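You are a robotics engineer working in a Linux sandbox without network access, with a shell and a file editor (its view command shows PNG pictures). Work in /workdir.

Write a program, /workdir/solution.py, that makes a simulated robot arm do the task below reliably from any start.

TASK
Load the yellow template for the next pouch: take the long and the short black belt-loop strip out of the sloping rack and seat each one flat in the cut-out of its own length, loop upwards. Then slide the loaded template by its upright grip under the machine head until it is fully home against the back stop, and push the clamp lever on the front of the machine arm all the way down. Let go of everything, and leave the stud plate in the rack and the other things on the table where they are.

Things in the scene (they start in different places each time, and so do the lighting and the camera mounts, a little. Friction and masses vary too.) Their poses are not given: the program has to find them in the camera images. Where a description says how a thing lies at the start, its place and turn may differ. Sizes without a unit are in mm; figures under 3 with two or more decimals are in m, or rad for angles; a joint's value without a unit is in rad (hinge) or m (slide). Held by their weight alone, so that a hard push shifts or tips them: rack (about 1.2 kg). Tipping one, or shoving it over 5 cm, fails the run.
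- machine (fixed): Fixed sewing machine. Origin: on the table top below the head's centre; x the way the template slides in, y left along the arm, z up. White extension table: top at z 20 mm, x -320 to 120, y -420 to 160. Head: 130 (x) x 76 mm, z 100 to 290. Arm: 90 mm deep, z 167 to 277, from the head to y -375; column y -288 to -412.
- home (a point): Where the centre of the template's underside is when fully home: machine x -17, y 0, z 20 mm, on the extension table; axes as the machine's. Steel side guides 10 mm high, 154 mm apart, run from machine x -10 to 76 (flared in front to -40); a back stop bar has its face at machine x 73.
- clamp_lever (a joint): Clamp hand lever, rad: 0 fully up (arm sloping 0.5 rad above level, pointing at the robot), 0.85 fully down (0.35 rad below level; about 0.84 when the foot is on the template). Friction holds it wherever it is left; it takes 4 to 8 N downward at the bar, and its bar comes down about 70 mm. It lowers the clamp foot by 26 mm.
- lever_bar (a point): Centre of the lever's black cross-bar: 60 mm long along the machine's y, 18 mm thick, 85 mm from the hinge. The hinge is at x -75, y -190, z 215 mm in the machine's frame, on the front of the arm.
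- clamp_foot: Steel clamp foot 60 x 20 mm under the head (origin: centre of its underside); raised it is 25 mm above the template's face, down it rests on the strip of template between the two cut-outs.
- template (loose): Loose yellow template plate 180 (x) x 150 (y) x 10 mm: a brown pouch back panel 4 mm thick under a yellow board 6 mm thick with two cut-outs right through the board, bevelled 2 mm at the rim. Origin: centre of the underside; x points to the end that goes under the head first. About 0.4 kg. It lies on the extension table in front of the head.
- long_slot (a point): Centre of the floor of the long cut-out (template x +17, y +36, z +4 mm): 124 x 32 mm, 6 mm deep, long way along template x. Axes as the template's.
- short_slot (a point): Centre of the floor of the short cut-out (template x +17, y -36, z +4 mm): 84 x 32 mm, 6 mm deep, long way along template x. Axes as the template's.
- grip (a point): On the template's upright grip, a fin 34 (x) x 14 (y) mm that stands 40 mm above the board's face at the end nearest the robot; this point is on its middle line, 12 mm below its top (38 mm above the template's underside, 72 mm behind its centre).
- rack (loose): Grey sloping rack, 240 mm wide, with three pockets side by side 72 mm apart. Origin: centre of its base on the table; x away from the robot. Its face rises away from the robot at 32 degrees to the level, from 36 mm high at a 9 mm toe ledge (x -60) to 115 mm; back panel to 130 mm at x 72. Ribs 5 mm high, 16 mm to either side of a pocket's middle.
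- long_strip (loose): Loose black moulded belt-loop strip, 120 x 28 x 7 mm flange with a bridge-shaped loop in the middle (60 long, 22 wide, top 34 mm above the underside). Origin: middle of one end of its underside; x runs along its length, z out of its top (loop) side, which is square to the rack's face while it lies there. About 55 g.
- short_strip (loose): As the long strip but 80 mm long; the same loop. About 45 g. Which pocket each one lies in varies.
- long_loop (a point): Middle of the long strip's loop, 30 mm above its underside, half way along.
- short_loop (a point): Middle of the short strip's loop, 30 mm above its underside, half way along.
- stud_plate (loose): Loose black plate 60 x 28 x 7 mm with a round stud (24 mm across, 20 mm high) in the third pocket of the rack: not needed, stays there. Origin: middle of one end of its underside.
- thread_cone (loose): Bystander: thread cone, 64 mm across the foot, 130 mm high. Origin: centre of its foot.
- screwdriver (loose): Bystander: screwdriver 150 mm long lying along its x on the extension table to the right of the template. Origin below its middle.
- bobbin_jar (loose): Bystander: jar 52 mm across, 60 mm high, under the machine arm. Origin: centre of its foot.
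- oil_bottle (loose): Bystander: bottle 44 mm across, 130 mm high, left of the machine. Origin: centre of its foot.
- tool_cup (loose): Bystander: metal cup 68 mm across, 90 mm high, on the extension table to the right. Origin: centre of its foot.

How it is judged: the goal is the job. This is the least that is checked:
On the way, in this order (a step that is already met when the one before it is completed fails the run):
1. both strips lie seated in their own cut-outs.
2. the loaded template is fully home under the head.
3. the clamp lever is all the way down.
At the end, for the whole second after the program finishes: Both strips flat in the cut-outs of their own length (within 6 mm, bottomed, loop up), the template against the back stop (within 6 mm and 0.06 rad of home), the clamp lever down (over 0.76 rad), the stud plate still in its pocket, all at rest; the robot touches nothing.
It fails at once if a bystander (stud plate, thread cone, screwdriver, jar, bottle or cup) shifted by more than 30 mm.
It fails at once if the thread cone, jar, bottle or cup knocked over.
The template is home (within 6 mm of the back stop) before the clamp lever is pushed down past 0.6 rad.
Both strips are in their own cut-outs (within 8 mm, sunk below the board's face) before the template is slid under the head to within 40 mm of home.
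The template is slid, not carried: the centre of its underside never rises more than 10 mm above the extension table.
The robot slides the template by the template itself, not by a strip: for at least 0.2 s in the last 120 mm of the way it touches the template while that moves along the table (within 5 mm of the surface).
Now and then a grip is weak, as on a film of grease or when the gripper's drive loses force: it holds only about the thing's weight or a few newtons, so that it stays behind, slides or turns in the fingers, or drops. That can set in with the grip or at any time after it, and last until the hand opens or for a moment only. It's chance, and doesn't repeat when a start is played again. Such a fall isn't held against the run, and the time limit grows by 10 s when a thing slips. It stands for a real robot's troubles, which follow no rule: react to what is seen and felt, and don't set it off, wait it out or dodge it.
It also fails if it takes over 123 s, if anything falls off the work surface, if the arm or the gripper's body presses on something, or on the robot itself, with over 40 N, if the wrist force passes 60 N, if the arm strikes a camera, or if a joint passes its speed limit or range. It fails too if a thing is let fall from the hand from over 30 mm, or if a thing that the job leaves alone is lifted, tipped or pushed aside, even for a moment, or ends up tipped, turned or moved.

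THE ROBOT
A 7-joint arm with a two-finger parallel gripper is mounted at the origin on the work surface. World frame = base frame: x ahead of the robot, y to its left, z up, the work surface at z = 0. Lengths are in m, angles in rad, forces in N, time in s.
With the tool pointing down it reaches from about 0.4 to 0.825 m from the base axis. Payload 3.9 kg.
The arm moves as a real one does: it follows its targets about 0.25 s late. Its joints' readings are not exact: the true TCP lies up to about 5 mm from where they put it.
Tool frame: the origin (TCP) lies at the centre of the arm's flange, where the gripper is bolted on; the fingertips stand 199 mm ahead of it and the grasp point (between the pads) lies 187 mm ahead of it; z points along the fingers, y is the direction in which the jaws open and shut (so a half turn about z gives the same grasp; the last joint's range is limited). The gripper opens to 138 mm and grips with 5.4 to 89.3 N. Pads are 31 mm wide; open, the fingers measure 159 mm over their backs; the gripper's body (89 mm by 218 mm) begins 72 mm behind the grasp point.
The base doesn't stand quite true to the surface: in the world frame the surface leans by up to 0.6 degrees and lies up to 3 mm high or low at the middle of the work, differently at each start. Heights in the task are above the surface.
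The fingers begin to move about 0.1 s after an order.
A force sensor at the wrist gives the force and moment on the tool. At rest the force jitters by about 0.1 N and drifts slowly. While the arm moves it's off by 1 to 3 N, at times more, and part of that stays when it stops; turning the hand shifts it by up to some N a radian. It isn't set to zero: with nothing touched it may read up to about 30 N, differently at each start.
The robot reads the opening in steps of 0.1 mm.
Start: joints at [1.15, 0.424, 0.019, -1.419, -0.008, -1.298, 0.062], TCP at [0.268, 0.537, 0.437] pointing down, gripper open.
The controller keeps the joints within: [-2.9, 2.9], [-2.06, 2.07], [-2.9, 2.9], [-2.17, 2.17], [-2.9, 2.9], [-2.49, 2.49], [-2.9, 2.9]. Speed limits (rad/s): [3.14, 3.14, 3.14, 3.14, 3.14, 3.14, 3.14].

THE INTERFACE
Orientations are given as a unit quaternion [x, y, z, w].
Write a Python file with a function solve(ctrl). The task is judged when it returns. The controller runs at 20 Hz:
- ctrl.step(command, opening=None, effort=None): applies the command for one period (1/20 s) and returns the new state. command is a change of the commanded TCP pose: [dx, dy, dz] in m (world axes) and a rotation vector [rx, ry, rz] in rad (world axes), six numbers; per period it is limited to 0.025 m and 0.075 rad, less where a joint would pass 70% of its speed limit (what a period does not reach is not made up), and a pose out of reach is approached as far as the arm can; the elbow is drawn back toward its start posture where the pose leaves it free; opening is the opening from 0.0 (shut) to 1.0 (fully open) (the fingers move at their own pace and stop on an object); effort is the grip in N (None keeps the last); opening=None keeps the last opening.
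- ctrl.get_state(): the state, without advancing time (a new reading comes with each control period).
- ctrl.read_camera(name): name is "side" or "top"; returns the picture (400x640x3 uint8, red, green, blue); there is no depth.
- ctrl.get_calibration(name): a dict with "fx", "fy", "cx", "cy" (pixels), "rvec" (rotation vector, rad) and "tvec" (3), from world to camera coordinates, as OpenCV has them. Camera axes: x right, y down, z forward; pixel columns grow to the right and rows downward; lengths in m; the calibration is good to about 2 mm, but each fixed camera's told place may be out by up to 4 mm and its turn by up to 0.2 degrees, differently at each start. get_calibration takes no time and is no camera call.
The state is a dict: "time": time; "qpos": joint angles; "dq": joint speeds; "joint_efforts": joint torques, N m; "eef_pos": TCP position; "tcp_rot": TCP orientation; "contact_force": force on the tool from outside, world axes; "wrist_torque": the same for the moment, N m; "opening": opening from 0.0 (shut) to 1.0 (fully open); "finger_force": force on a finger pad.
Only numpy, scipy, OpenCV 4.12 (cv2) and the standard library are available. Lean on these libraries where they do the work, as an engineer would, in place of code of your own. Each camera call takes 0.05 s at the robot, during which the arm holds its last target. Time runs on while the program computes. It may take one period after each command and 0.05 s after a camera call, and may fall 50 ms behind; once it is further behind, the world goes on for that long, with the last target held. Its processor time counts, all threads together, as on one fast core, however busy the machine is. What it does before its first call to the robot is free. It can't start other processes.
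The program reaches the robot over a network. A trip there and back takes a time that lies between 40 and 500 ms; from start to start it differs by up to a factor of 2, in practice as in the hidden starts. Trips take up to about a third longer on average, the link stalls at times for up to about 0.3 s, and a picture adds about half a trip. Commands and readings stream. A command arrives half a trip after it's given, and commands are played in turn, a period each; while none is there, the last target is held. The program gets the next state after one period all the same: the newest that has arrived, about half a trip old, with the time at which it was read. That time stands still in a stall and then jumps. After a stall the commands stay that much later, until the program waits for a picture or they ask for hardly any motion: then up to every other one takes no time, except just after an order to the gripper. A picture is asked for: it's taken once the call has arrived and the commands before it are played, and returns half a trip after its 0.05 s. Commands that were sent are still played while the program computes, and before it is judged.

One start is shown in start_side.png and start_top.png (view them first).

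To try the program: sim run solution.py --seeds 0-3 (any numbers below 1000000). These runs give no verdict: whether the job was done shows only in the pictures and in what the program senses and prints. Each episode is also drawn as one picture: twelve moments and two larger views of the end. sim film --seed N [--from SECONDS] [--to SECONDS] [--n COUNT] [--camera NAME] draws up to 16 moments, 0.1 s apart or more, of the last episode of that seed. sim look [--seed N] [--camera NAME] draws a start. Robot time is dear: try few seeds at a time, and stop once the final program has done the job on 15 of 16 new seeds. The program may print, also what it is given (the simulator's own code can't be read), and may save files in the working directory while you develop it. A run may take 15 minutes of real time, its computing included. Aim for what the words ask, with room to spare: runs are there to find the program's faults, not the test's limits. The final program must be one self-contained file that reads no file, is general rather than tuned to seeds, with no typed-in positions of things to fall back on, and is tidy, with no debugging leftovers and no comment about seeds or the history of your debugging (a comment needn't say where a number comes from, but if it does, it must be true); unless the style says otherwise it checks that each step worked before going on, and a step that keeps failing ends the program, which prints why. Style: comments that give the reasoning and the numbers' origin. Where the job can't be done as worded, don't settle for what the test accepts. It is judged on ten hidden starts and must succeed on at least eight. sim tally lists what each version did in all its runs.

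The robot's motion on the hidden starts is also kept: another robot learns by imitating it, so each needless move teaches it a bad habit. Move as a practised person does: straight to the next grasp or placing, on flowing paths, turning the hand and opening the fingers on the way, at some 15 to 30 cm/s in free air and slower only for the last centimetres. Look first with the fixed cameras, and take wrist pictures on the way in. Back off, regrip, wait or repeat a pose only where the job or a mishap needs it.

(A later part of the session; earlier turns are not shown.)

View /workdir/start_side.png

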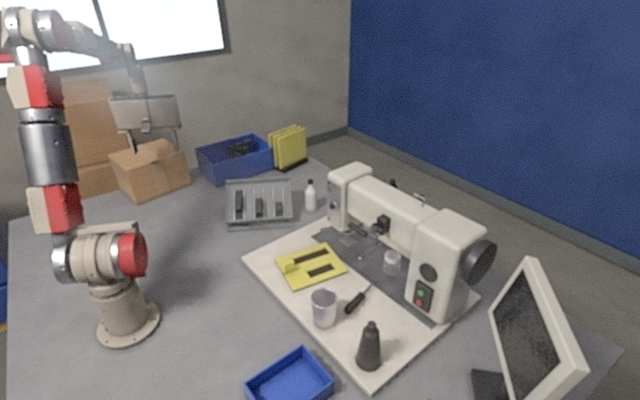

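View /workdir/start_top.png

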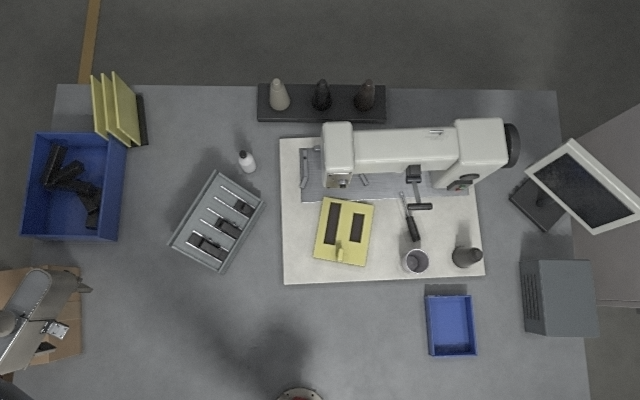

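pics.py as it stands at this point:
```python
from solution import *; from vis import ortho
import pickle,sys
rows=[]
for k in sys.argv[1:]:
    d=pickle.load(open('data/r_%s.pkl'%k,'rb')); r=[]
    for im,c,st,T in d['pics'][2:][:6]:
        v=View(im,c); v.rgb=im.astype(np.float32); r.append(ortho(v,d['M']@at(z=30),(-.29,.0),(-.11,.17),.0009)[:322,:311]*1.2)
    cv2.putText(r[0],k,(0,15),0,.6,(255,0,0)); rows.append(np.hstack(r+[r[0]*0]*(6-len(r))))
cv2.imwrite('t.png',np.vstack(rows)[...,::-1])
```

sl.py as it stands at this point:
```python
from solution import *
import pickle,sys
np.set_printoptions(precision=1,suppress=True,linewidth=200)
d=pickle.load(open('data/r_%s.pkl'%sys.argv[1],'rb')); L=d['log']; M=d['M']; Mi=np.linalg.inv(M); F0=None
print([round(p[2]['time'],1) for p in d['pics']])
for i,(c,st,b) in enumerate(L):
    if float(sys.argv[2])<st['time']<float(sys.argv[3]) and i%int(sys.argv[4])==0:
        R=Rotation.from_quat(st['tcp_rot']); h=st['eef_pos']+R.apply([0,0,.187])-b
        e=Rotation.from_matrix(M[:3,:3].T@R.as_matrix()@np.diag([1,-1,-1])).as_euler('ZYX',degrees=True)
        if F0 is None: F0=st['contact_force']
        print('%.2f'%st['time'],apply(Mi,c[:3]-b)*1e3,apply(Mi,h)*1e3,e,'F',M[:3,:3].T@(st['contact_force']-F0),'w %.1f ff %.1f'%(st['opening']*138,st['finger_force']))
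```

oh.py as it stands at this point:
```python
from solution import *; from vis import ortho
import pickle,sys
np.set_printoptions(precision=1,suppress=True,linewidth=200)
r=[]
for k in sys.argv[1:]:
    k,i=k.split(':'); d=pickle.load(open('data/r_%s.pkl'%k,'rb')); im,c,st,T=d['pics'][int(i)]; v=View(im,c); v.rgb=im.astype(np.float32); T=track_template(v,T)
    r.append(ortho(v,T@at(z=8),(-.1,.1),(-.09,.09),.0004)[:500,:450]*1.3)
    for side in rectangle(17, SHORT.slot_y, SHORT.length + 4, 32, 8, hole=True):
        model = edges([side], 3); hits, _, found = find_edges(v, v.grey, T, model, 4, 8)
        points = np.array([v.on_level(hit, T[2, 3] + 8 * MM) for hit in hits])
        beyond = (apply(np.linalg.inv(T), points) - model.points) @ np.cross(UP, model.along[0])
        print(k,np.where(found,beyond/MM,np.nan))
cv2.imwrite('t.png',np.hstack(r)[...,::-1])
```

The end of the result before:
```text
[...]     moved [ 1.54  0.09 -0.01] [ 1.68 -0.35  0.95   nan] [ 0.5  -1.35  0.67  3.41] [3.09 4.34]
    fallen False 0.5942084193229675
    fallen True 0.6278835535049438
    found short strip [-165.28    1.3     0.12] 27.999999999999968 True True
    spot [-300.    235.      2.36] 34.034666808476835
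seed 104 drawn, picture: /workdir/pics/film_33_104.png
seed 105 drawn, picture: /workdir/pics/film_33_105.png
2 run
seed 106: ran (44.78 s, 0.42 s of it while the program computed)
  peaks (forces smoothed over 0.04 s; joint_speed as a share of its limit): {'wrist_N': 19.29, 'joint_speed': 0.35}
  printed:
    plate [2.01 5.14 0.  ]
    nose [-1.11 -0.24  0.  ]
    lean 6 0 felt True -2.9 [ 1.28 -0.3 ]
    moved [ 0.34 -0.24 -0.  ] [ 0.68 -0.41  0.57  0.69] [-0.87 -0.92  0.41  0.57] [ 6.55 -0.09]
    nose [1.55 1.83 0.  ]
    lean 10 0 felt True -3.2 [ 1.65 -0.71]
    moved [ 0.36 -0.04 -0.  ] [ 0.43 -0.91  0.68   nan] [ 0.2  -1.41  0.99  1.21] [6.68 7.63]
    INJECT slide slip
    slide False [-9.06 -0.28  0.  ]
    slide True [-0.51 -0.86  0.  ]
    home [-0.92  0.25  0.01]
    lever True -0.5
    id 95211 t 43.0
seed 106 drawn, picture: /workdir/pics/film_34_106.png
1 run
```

```bash
cd /workdir && python3 pics.py 96059 95211 2>&1 | grep -v WARN; sim film --seed 105 --from 13 --to 66 --n 12 --camera top
```

View /workdir/t.png

View /workdir/pics/film_33_105.png

```text
picture: /workdir/pics/part_0_105.png
```

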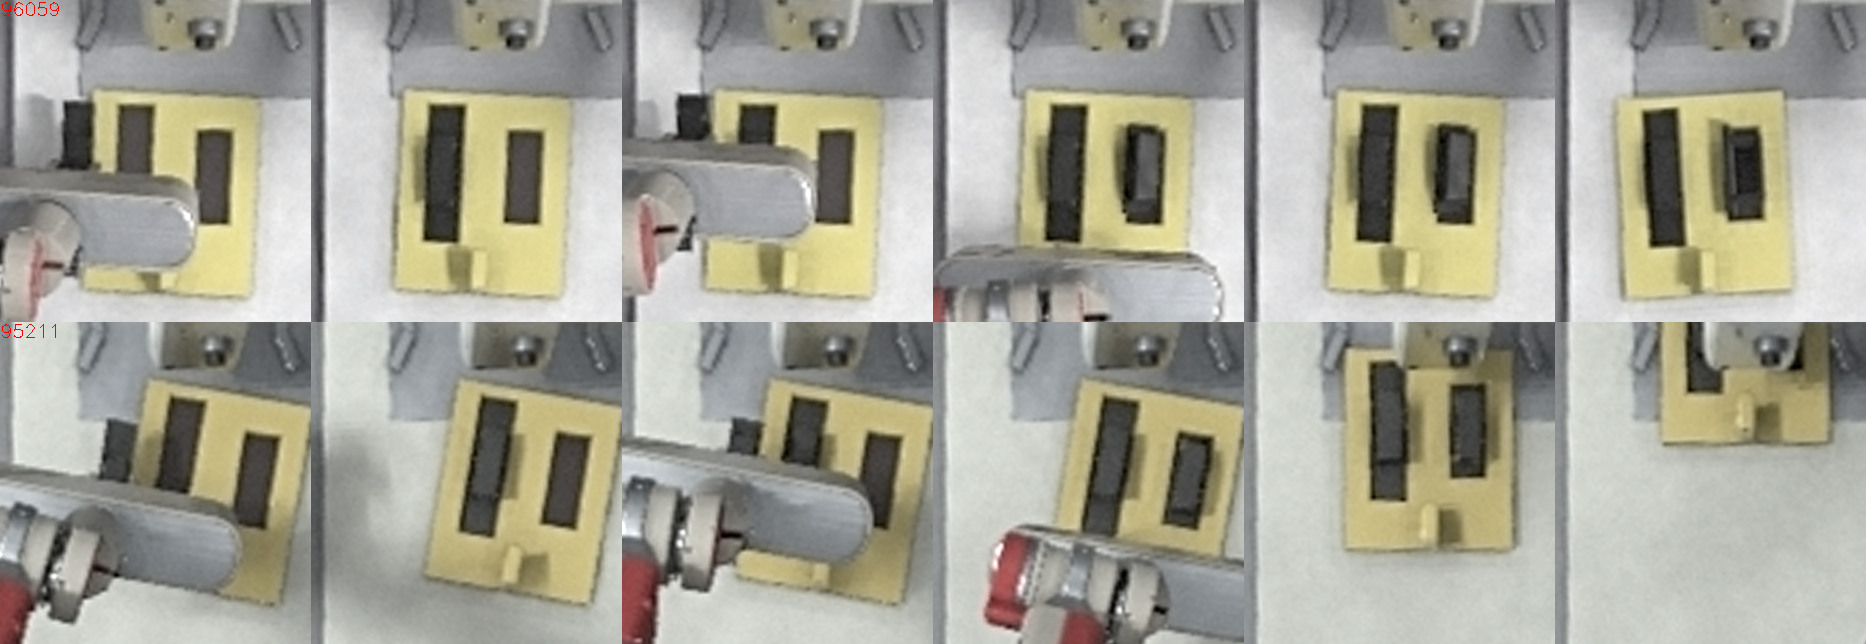

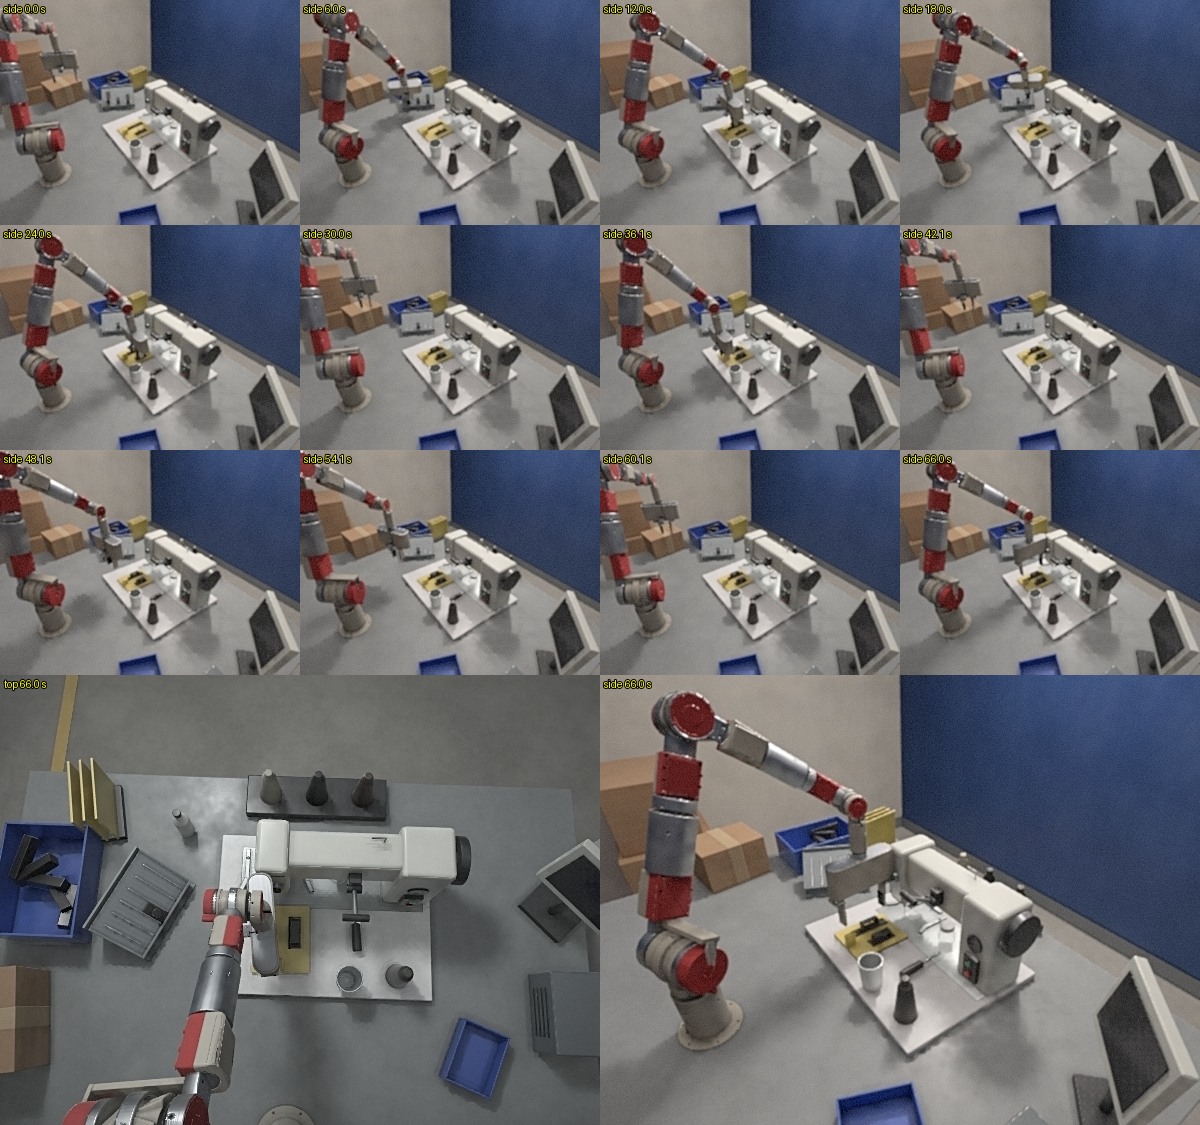

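```bash
cd /workdir && python3 sl.py 96059 33 42 2 | cut -c1-130 | awk '$1>35.5 || NR==1'
```

```text
[0.3, 4.2, 9.1, 15.3, 19.2, 23.6, 29.3, 42.7, 48.6, 55.0, 58.2]
35.58 [-153.1   -3.    60. ] [-153.4   -2.3   59.6] [-0.5  0.   0. ] F [0.9 1.4 0.2] w 35.0 ff 7.7
35.67 [-153.1   -3.    60. ] [-153.5   -2.3   59.7] [-0.5  0.   0. ] F [0.9 1.4 0.1] w 35.0 ff 7.7
35.78 [-153.1   -3.    60. ] [-153.5   -2.2   59.7] [-0.5  0.   0. ] F [ 0.9  1.4 -0. ] w 35.0 ff 7.7
35.88 [-153.1   -3.    60. ] [-153.5   -2.3   59.7] [-0.5  0.   0. ] F [0.9 1.3 0.1] w 35.0 ff 7.7
35.98 [-153.1   -3.    60. ] [-153.5   -2.3   59.7] [-0.5  0.   0. ] F [0.9 1.3 0. ] w 35.0 ff 7.7
36.08 [-153.1   -3.    60. ] [-153.5   -2.3   59.7] [-0.5  0.   0. ] F [0.9 1.3 0. ] w 35.0 ff 7.7
36.18 [-153.1   -3.    60. ] [-153.5   -2.3   59.7] [-0.5  0.   0. ] F [0.8 1.4 0.1] w 35.0 ff 7.7
36.28 [-153.1   -3.    60. ] [-153.5   -2.3   59.7] [-0.5  0.   0. ] F [0.8 1.4 0. ] w 35.0 ff 7.7
36.38 [-153.1   -3.    60. ] [-153.5   -2.4   59.7] [-0.5  0.   0. ] F [ 1.1  1.4 -0.1] w 35.0 ff 7.7
36.48 [-153.1   -3.    63.1] [-153.4   -2.7   59.7] [-0.6  0.   0. ] F [1.2 1.6 0.1] w 35.0 ff 7.7
36.57 [-153.1   -3.    76.6] [-153.4   -2.9   59.7] [-0.6  0.   0. ] F [1.2 1.6 0.3] w 35.0 ff 7.7
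36.68 [-153.1   -3.    94.3] [-153.2   -3.1   59.9] [-0.6 -0.   0. ] F [1.  1.8 0.5] w 45.3 ff 0.0
36.77 [-153.2   -2.9  112.3] [-152.9   -3.1   60.8] [-0.6 -0.1  0. ] F [ 1.9  1.4 -0.3] w 51.1 ff 0.0
36.88 [-153.5   -2.4  127.5] [-153.8   -3.3   65.9] [-0.6 -0.1 -0. ] F [1.6 1.1 1.4] w 51.9 ff 0.0
36.98 [-154.3   -1.   135.2] [-159.2   -3.3   75.7] [-0.6  0.7 -0. ] F [-1.9  2.7  0.9] w 52.0 ff 0.0
37.08 [-155.9    1.7  135.9] [-155.6   -3.3   91.4] [-0.6  0.2 -0. ] F [0.5 1.4 1. ] w 52.0 ff 0.0
37.18 [-158.4    5.9  136.8] [-153.9   -3.   108.7] [-0.6 -0.1  0. ] F [1.5 0.9 0.9] w 52.0 ff 0.0
37.28 [-162.   12.  138.] [-154.3   -2.3  121.4] [-0.5 -0.1  0. ] F [0.4 0.6 0.6] w 52.0 ff 0.0
37.38 [-166.8   20.   139.7] [-155.    -1.3  129. ] [-0.4 -0.1  0. ] F [1.2 1.  0.5] w 52.0 ff 0.0
37.48 [-172.7   30.1  141.7] [-156.7    0.4  132.9] [-0.1 -0.   0. ] F [0.7 1.6 0. ] w 52.0 ff 0.0
37.58 [-180.    42.3  144.2] [-157.1    3.6  136.9] [ 0.3 -0.2  0. ] F [ 1.1  0.8 -0.7] w 52.0 ff 0.0
37.67 [-188.5   56.6  147.2] [-157.5    7.4  140. ] [ 0.7 -0.5  0. ] F [2.1 0.9 1.3] w 52.0 ff 0.0
37.77 [-198.2   73.   150.5] [-164.6   15.7  140.8] [ 1.7 -0.2 -0. ] F [ 0.8  1.  -0.9] w 52.0 ff 0.0
37.88 [-209.2   91.4  154.2] [-172.4   29.3  142.5] [ 3.2 -0.   0. ] F [1.1 1.5 1.2] w 52.0 ff 0.0
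37.98 [-221.2  111.6  158.4] [-179.4   41.1  144.5] [4.6 0.  0. ] F [0.8 1.8 0.8] w 52.0 ff 0.0
38.08 [-234.1  133.5  162.8] [-188.4   57.1  147.5] [ 6.5 -0.   0. ] F [ 0.6 -0.1  1.2] w 52.0 ff 0.0
38.18 [-248.   156.9  167.6] [-198.    73.7  150.7] [ 8.5 -0.   0. ] F [ 1.2  0.9 -0.2] w 52.0 ff 0.0
38.27 [-262.6  181.5  172.6] [-207.6   90.5  154.1] [10.5 -0.   0. ] F [ 1.8 -0.2  0.2] w 52.0 ff 0.0
38.38 [-277.9  207.1  177.8] [-219.6  112.4  158.5] [13.  -0.2  0. ] F [2.4 2.  1.4] w 52.0 ff 0.0
38.48 [-293.5  233.5  183.2] [-231.9  134.3  163.1] [15.6 -0.2  0. ] F [1.7 1.3 0. ] w 52.0 ff 0.0
38.58 [-309.5  260.4  188.7] [-245.6  157.4  167.8] [18.3 -0.2  0. ] F [1.1 2.6 0.7] w 52.0 ff 0.0
38.67 [-325.6  287.5  194.2] [-258.7  179.8  172.4] [21.  -0.3  0.1] F [0.1 1.8 2. ] w 52.0 ff 0.0
38.78 [-341.6  314.5  199.7] [-274.9  207.3  178.1] [24.3 -0.3  0.1] F [1.1 2.2 2.5] w 52.0 ff 0.0
38.88 [-357.4  341.1  205.2] [-290.4  233.4  183.4] [27.4 -0.3  0.1] F [2.8 0.5 1.2] w 52.0 ff 0.0
38.98 [-372.9  367.2  210.5] [-306.7  259.9  188.2] [30.6 -0.3  0. ] F [2.8 1.9 2.3] w 52.0 ff 0.0
39.08 [-387.8  392.3  215.6] [-324.4  283.   190.9] [33.6  0.1  0. ] F [ 2.   2.3 -0.7] w 52.0 ff 0.0
39.17 [-402.   416.3  220.5] [-343.6  308.6  195.4] [37.   0.6 -0.1] F [2.3 3.1 1.4] w 52.0 ff 0.0
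39.28 [-415.4  438.9  225.1] [-362.   339.2  201.6] [40.7  0.4 -0. ] F [0.  3.9 0.7] w 52.0 ff 0.0
39.38 [-427.9  459.9  229.4] [-374.5  363.4  208.6] [43.5 -0.1 -0.1] F [2.1 1.6 0.4] w 52.0 ff 0.0
39.48 [-439.3  479.1  233.3] [-391.   390.2  215.5] [46.7 -0.2 -0.1] F [ 1.2  0.7 -0.2] w 52.0 ff 0.0
39.58 [-449.6  496.4  236.8] [-404.3  411.7  220.2] [49.3 -0.2 -0.1] F [ 1.8  3.4 -0.3] w 52.0 ff 0.0
39.68 [-458.7  511.7  240. ] [-419.2  435.9  225.3] [52.3 -0.2 -0.1] F [ 2.   1.6 -1.2] w 52.0 ff 0.0
39.77 [-466.5  524.9  242.7] [-429.9  453.3  229. ] [54.4 -0.2 -0.1] F [1.3 1.8 0.2] w 52.0 ff 0.0
39.88 [-473.1  536.   244.9] [-443.7  475.7  233.6] [57.1 -0.2 -0.1] F [ 2.7  2.4 -0.4] w 52.0 ff 0.0
39.98 [-478.4  545.   246.7] [-453.5  491.6  237. ] [58.9 -0.2 -0.1] F [0.7 2.4 0.6] w 52.0 ff 0.0
40.08 [-482.6  551.9  248.2] [-461.3  508.7  240.3] [60.7 -0.2 -0.1] F [1.4 1.5 1. ] w 52.0 ff 0.0
40.18 [-485.6  557.   249.2] [-467.4  522.   242.5] [62.1 -0.1 -0. ] F [1.1 2.4 1.4] w 52.0 ff 0.0
40.27 [-487.6  560.3  249.9] [-472.3  532.2  244.1] [63.2 -0.  -0. ] F [1.8 1.7 0.9] w 52.0 ff 0.0
40.38 [-488.7  562.3  250.3] [-477.5  542.2  245.9] [64.4 -0.  -0. ] F [ 1.5  1.1 -0. ] w 52.0 ff 0.0
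40.48 [-489.2  563.2  250.5] [-482.1  549.5  247.1] [65.2 -0.   0.1] F [1.1 1.5 1.2] w 52.0 ff 0.0
40.58 [-489.4  563.4  250.5] [-486.4  555.9  248.3] [66.  -0.   0.1] F [0.6 1.7 1. ] w 52.0 ff 0.0
40.67 [-489.4  563.4  250.5] [-487.3  558.8  249.1] [66.4 -0.   0. ] F [1.9 1.8 0.5] w 52.0 ff 0.0
40.78 [-489.4  563.4  250.5] [-487.6  560.9  249.7] [66.6 -0.  -0.1] F [1.3 1.7 0.9] w 52.0 ff 0.0
40.87 [-489.4  563.4  250.5] [-488.   561.8  250. ] [66.7 -0.  -0.1] F [1.8 1.6 1. ] w 52.0 ff 0.0
40.97 [-489.4  563.4  250.5] [-488.7  562.5  250.1] [66.8 -0.  -0.1] F [1.2 1.6 1. ] w 52.0 ff 0.0
41.08 [-489.4  563.4  250.5] [-489.   562.9  250.2] [66.8 -0.  -0.1] F [1.3 1.3 0.9] w 52.0 ff 0.0
41.18 [-489.4  563.4  250.5] [-489.2  563.1  250.2] [66.8 -0.  -0. ] F [1.8 1.5 0.7] w 52.0 ff 0.0
41.27 [-489.4  563.4  250.5] [-489.3  563.1  250.2] [66.8 -0.  -0. ] F [1.7 1.4 0.7] w 52.0 ff 0.0
41.38 [-489.4  563.4  250.5] [-489.4  563.2  250.2] [66.8  0.  -0. ] F [1.4 1.3 0.8] w 52.0 ff 0.0
41.47 [-489.4  563.4  250.5] [-489.4  563.2  250.2] [66.8  0.  -0. ] F [1.5 1.3 0.9] w 52.0 ff 0.0
41.58 [-489.4  563.4  250.5] [-489.5  563.2  250.2] [66.8  0.  -0. ] F [1.5 1.3 0.9] w 52.0 ff 0.0
41.67 [-489.4  563.4  250.5] [-489.5  563.2  250.2] [66.8  0.  -0. ] F [1.4 1.3 0.9] w 52.0 ff 0.0
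41.77 [-489.4  563.4  250.5] [-489.5  563.2  250.2] [66.8  0.   0. ] F [1.4 1.4 0.8] w 52.0 ff 0.0
41.88 [-489.4  563.4  250.5] [-489.5  563.2  250.2] [66.8  0.   0. ] F [1.4 1.3 0.9] w 52.0 ff 0.0
41.97 [-489.4  563.4  250.5] [-489.5  563.2  250.2] [66.8  0.   0. ] F [1.3 1.5 0.9] w 52.0 ff 0.0
```

```bash
cd /workdir && python3 sl.py 96059 32 35.6 2 | cut -c1-130;  python3 sl.py 96059 21 23.7 2 | cut -c1-130; python3 oh.py 96059:5 96059:6 96059:7 96059:8 >/dev/null 2>&1
```

View /workdir/t.png

```text
[0.3, 4.2, 9.1, 15.3, 19.2, 23.6, 29.3, 42.7, 48.6, 55.0, 58.2]
32.08 [-233.7  132.7  147.5] [-292.6  235.8  176.1] [27.7 -0.5  0.1] F [0. 0. 0.] w 52.0 ff 0.0
32.18 [-220.8  111.   142.3] [-276.2  207.6  169.2] [24.3 -0.5  0.1] F [-0.4  1.9  0.3] w 52.0 ff 0.0
32.28 [-208.9   90.9  137.5] [-264.   181.1  161.4] [21.3 -0.2  0.1] F [-1.4  0.3  0.2] w 52.0 ff 0.0
32.38 [-198.    72.7  133.1] [-254.4  157.6  154.7] [18.6  0.3  0.1] F [-2.   0.9 -0.4] w 52.0 ff 0.0
32.48 [-188.4   56.4  129.2] [-241.1  132.7  148.7] [15.6  0.5  0.1] F [-1.8  1.3 -1.6] w 52.0 ff 0.0
32.57 [-179.9   42.2  125.8] [-229.9  114.9  144.5] [13.5  0.4  0.1] F [-1.4  1.8 -1.1] w 52.0 ff 0.0
32.68 [-172.7   30.1  122.9] [-214.8   91.9  139.1] [10.7  0.1  0.1] F [-1.2  1.8 -1.1] w 52.0 ff 0.0
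32.78 [-166.8   20.   120.5] [-204.3   73.6  134.9] [8.5 0.1 0.1] F [-0.9  2.4 -1.2] w 52.0 ff 0.0
32.88 [-162.    12.   118.6] [-195.6   58.   131.4] [6.7 0.1 0.1] F [0.  0.6 0.6] w 52.0 ff 0.0
32.98 [-158.4    6.   117.1] [-187.2   42.   128.3] [4.8 0.1 0. ] F [ 0.8 -0.1 -1.4] w 52.0 ff 0.0
33.08 [-155.9    1.7  115.1] [-178.6   26.5  125.3] [ 3.1  0.  -0.1] F [-2.   0.7 -1.2] w 52.0 ff 0.0
33.18 [-154.3   -1.   110.3] [-170.3   14.6  122.4] [ 1.7 -0.1 -0.1] F [ 0.  -1.8 -0.3] w 52.0 ff 0.0
33.27 [-153.5   -2.4  102.4] [-164.6   10.9  119.9] [ 1.1 -0.2 -0. ] F [-0.9  1.  -0.6] w 52.0 ff 0.0
33.38 [-153.2   -2.9   92.2] [-160.4    7.5  117.4] [ 0.6 -0.1  0.1] F [-1.1  1.5 -0.3] w 52.0 ff 0.0
33.48 [-153.1   -3.    81.3] [-158.1    3.7  113.8] [0.1 0.1 0.1] F [-1.6  0.3 -1.2] w 52.0 ff 0.0
33.58 [-153.1   -3.    71.5] [-155.6    0.9  108.7] [-0.2  0.   0.1] F [-0.8  1.5 -0.5] w 52.0 ff 0.0
33.67 [-153.1   -3.    64.4] [-151.9   -0.5  103.3] [-0.3 -0.2  0.1] F [-0.7  1.1 -0.3] w 52.0 ff 0.0
33.77 [-153.1   -3.    60.8] [-148.9   -1.4   95.1] [-0.4 -0.5  0. ] F [ 0.4  1.7 -0.7] w 52.0 ff 0.0
33.88 [-153.1   -3.    60. ] [-151.1   -2.    83.3] [-0.5 -0.2  0. ] F [-1.3  2.1  0.5] w 52.0 ff 0.0
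33.98 [-153.1   -3.    60. ] [-151.9   -2.4   74.7] [-0.5 -0.1  0. ] F [-1.   2.9  1.6] w 52.0 ff 1.9
34.08 [-153.1   -3.    60. ] [-151.8   -6.1   72.9] [-0.3 -0.  -0.6] F [-5.2  2.1 25.9] w 52.0 ff 13.2
34.17 [-153.1   -3.    60. ] [-151.8  -14.    71.2] [-0.8 -0.2 -1.1] F [-5.5 -2.  22.4] w 52.0 ff 11.2
34.28 [-153.1   -3.    60. ] [-153.2  -13.5   63.1] [-0.6 -0.1 -0.7] F [-0.8 -2.  -1.8] w 52.0 ff 0.1
34.38 [-153.1   -3.    60. ] [-152.1    0.7   60.7] [-0.3 -0.1  0.1] F [-0.8  1.8 -0.8] w 52.0 ff 0.0
34.48 [-153.1   -3.    60. ] [-152.     5.5   59.6] [ 0.2 -0.1  0.3] F [0.  2.6 0. ] w 52.0 ff 0.1
34.57 [-153.1   -3.    60. ] [-153.8    0.7   59.1] [-0.2  0.2  0.1] F [-1.8  1.7 -0.2] w 52.0 ff 0.0
34.68 [-153.1   -3.    60. ] [-154.2   -3.1   58.3] [-0.6  0.2  0. ] F [-1.3  2.1 -0.2] w 52.0 ff 0.0
34.77 [-153.1   -3.    60. ] [-153.9   -4.8   57.8] [-0.7  0.2  0. ] F [-1.   1.6 -0.8] w 52.0 ff 0.0
34.88 [-153.1   -3.    60. ] [-154.    -5.4   57.3] [-0.8  0.2 -0. ] F [-1.   1.9 -0.4] w 52.0 ff 0.0
34.98 [-153.1   -3.    60. ] [-154.2   -4.7   56.8] [-0.7  0.3 -0. ] F [-0.8  1.9 -0.9] w 52.0 ff 0.0
35.08 [-153.1   -3.    60. ] [-154.    -3.7   57.3] [-0.6  0.2 -0. ] F [-1.2  2.4 -0.7] w 52.0 ff 0.0
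35.18 [-153.1   -3.    60. ] [-153.6   -2.6   58.2] [-0.5  0.1 -0. ] F [-1.4  2.2 -0.5] w 41.0 ff 0.0
35.28 [-153.1   -3.    60. ] [-153.5   -2.3   58.9] [-0.6  0.1 -0. ] F [-0.7  1.2 -1.2] w 35.0 ff 7.7
35.38 [-153.1   -3.    60. ] [-153.5   -2.1   59.2] [-0.4  0.1  0. ] F [-1.1  1.8 -1. ] w 35.0 ff 7.7
35.48 [-153.1   -3.    60. ] [-153.5   -2.2   59.4] [-0.4  0.   0. ] F [-1.1  2.1 -0.9] w 35.0 ff 7.7
35.58 [-153.1   -3.    60. ] [-153.4   -2.3   59.6] [-0.5  0.   0. ] F [-1.1  2.1 -1. ] w 35.0 ff 7.7
[0.3, 4.2, 9.1, 15.3, 19.2, 23.6, 29.3, 42.7, 48.6, 55.0, 58.2]
21.02 [-160.7  -20.4   63.2] [-159.   -19.    68.3] [-2.7  1.8  0. ] F [0. 0. 0.] w 22.0 ff 8.0
21.12 [-160.7  -20.4   62.2] [-159.7  -18.3   66.6] [-2.6  1.9  0. ] F [-0.4 -0.3  0.6] w 22.0 ff 8.0
21.22 [-160.7  -20.4   61.2] [-160.1  -17.3   65.2] [-2.5  1.9  0. ] F [-0.6  0.3  0.2] w 22.0 ff 8.0
21.24 [-160.7  -20.4   60.2] [-160.2  -17.1   64.9] [-2.5  2.   0. ] F [-0.5  0.2  0.3] w 22.0 ff 8.0
21.42 [-160.7  -20.4   59.2] [-160.1  -17.5   63.3] [-3.  2.  0.] F [-0.2  1.7  4.3] w 22.0 ff 8.0
21.52 [-160.7  -20.4   58.2] [-159.8  -18.9   62.2] [-3.   1.9  0. ] F [-0.1  1.3  4.2] w 22.0 ff 8.0
21.62 [-160.7  -20.4   57.2] [-160.   -20.    61.5] [-2.9  1.9 -0. ] F [0.4 0.7 4.5] w 22.0 ff 8.0
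21.73 [-160.7  -20.4   56.2] [-160.1  -20.7   60.7] [-2.9  1.9 -0. ] F [0.9 0.1 4.9] w 22.0 ff 8.0
21.81 [-160.7  -20.4   55.2] [-160.2  -21.1   60. ] [-2.9  1.9 -0. ] F [ 1.1 -0.1  5. ] w 22.0 ff 8.0
21.93 [-160.7  -20.4   54.2] [-160.2  -21.3   59.5] [-2.9  1.9 -0. ] F [ 0.1  0.2 11.6] w 22.1 ff 8.0
22.02 [-157.1  -18.8   54.7] [-156.8  -19.9   59.2] [-2.9  2.  -0.1] F [-0.3  0.1 14.6] w 22.1 ff 8.0
22.12 [-156.9  -18.8   63.4] [-157.2  -20.9   58.7] [-2.9  2.1 -0.1] F [-0.7 -0.8 15.3] w 22.3 ff 8.0
22.23 [-158.   -14.    76.9] [-157.6  -22.1   57.8] [-3.   2.1 -0.2] F [-0.3 -0.7 15.3] w 22.3 ff 8.0
22.32 [-166.7    0.2   83.1] [-157.8  -23.2   56. ] [-3.2  2.1 -0.1] F [-0.8  0.4  2. ] w 24.4 ff 0.0
22.43 [-183.7   14.2   85.2] [-160.4  -23.6   54.6] [-3.3  2.5 -0. ] F [-2.1  0.3  3.6] w 45.7 ff 0.0
22.52 [-204.7   18.9   88. ] [-159.3  -23.3   53.5] [-3.3  2.3 -0. ] F [ 1.8 -0.4 -2.1] w 51.1 ff 0.0
22.62 [-226.    19.5   91. ] [-162.8  -21.    61. ] [-3.3  2.7 -0.1] F [-1.8 -1.3  0.2] w 51.9 ff 0.0
22.72 [-243.1   20.    92.5] [-160.4  -13.2   72.1] [-3.2  1.6 -0.1] F [ 2.1 -1.6  3.4] w 52.0 ff 0.0
22.82 [-251.    20.2   87. ] [-169.3    1.4   79. ] [-2.9  0.3  0. ] F [ 0.2 -0.1  1. ] w 52.0 ff 0.0
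22.93 [-250.2   20.1   75.2] [-185.4   16.6   83.8] [-2.3 -2.1  0.1] F [-0.8 -0.4  0.7] w 52.0 ff 0.0
23.02 [-247.7   20.    64.5] [-204.8   26.2   87.8] [-1.8 -4.8  0.1] F [ 0.7  1.1 -0.5] w 52.0 ff 0.0
23.12 [-246.7   20.    60.2] [-223.4   26.1   90.1] [-1.9 -7.2 -0.1] F [1.  0.  0.9] w 52.0 ff 0.0
23.69 [-246.7   20.    60. ] [-246.5   24.6   63.9] [ -2.3 -13.    0.1] F [-0.3 -0.4  0.7] w 52.0 ff 0.0
```

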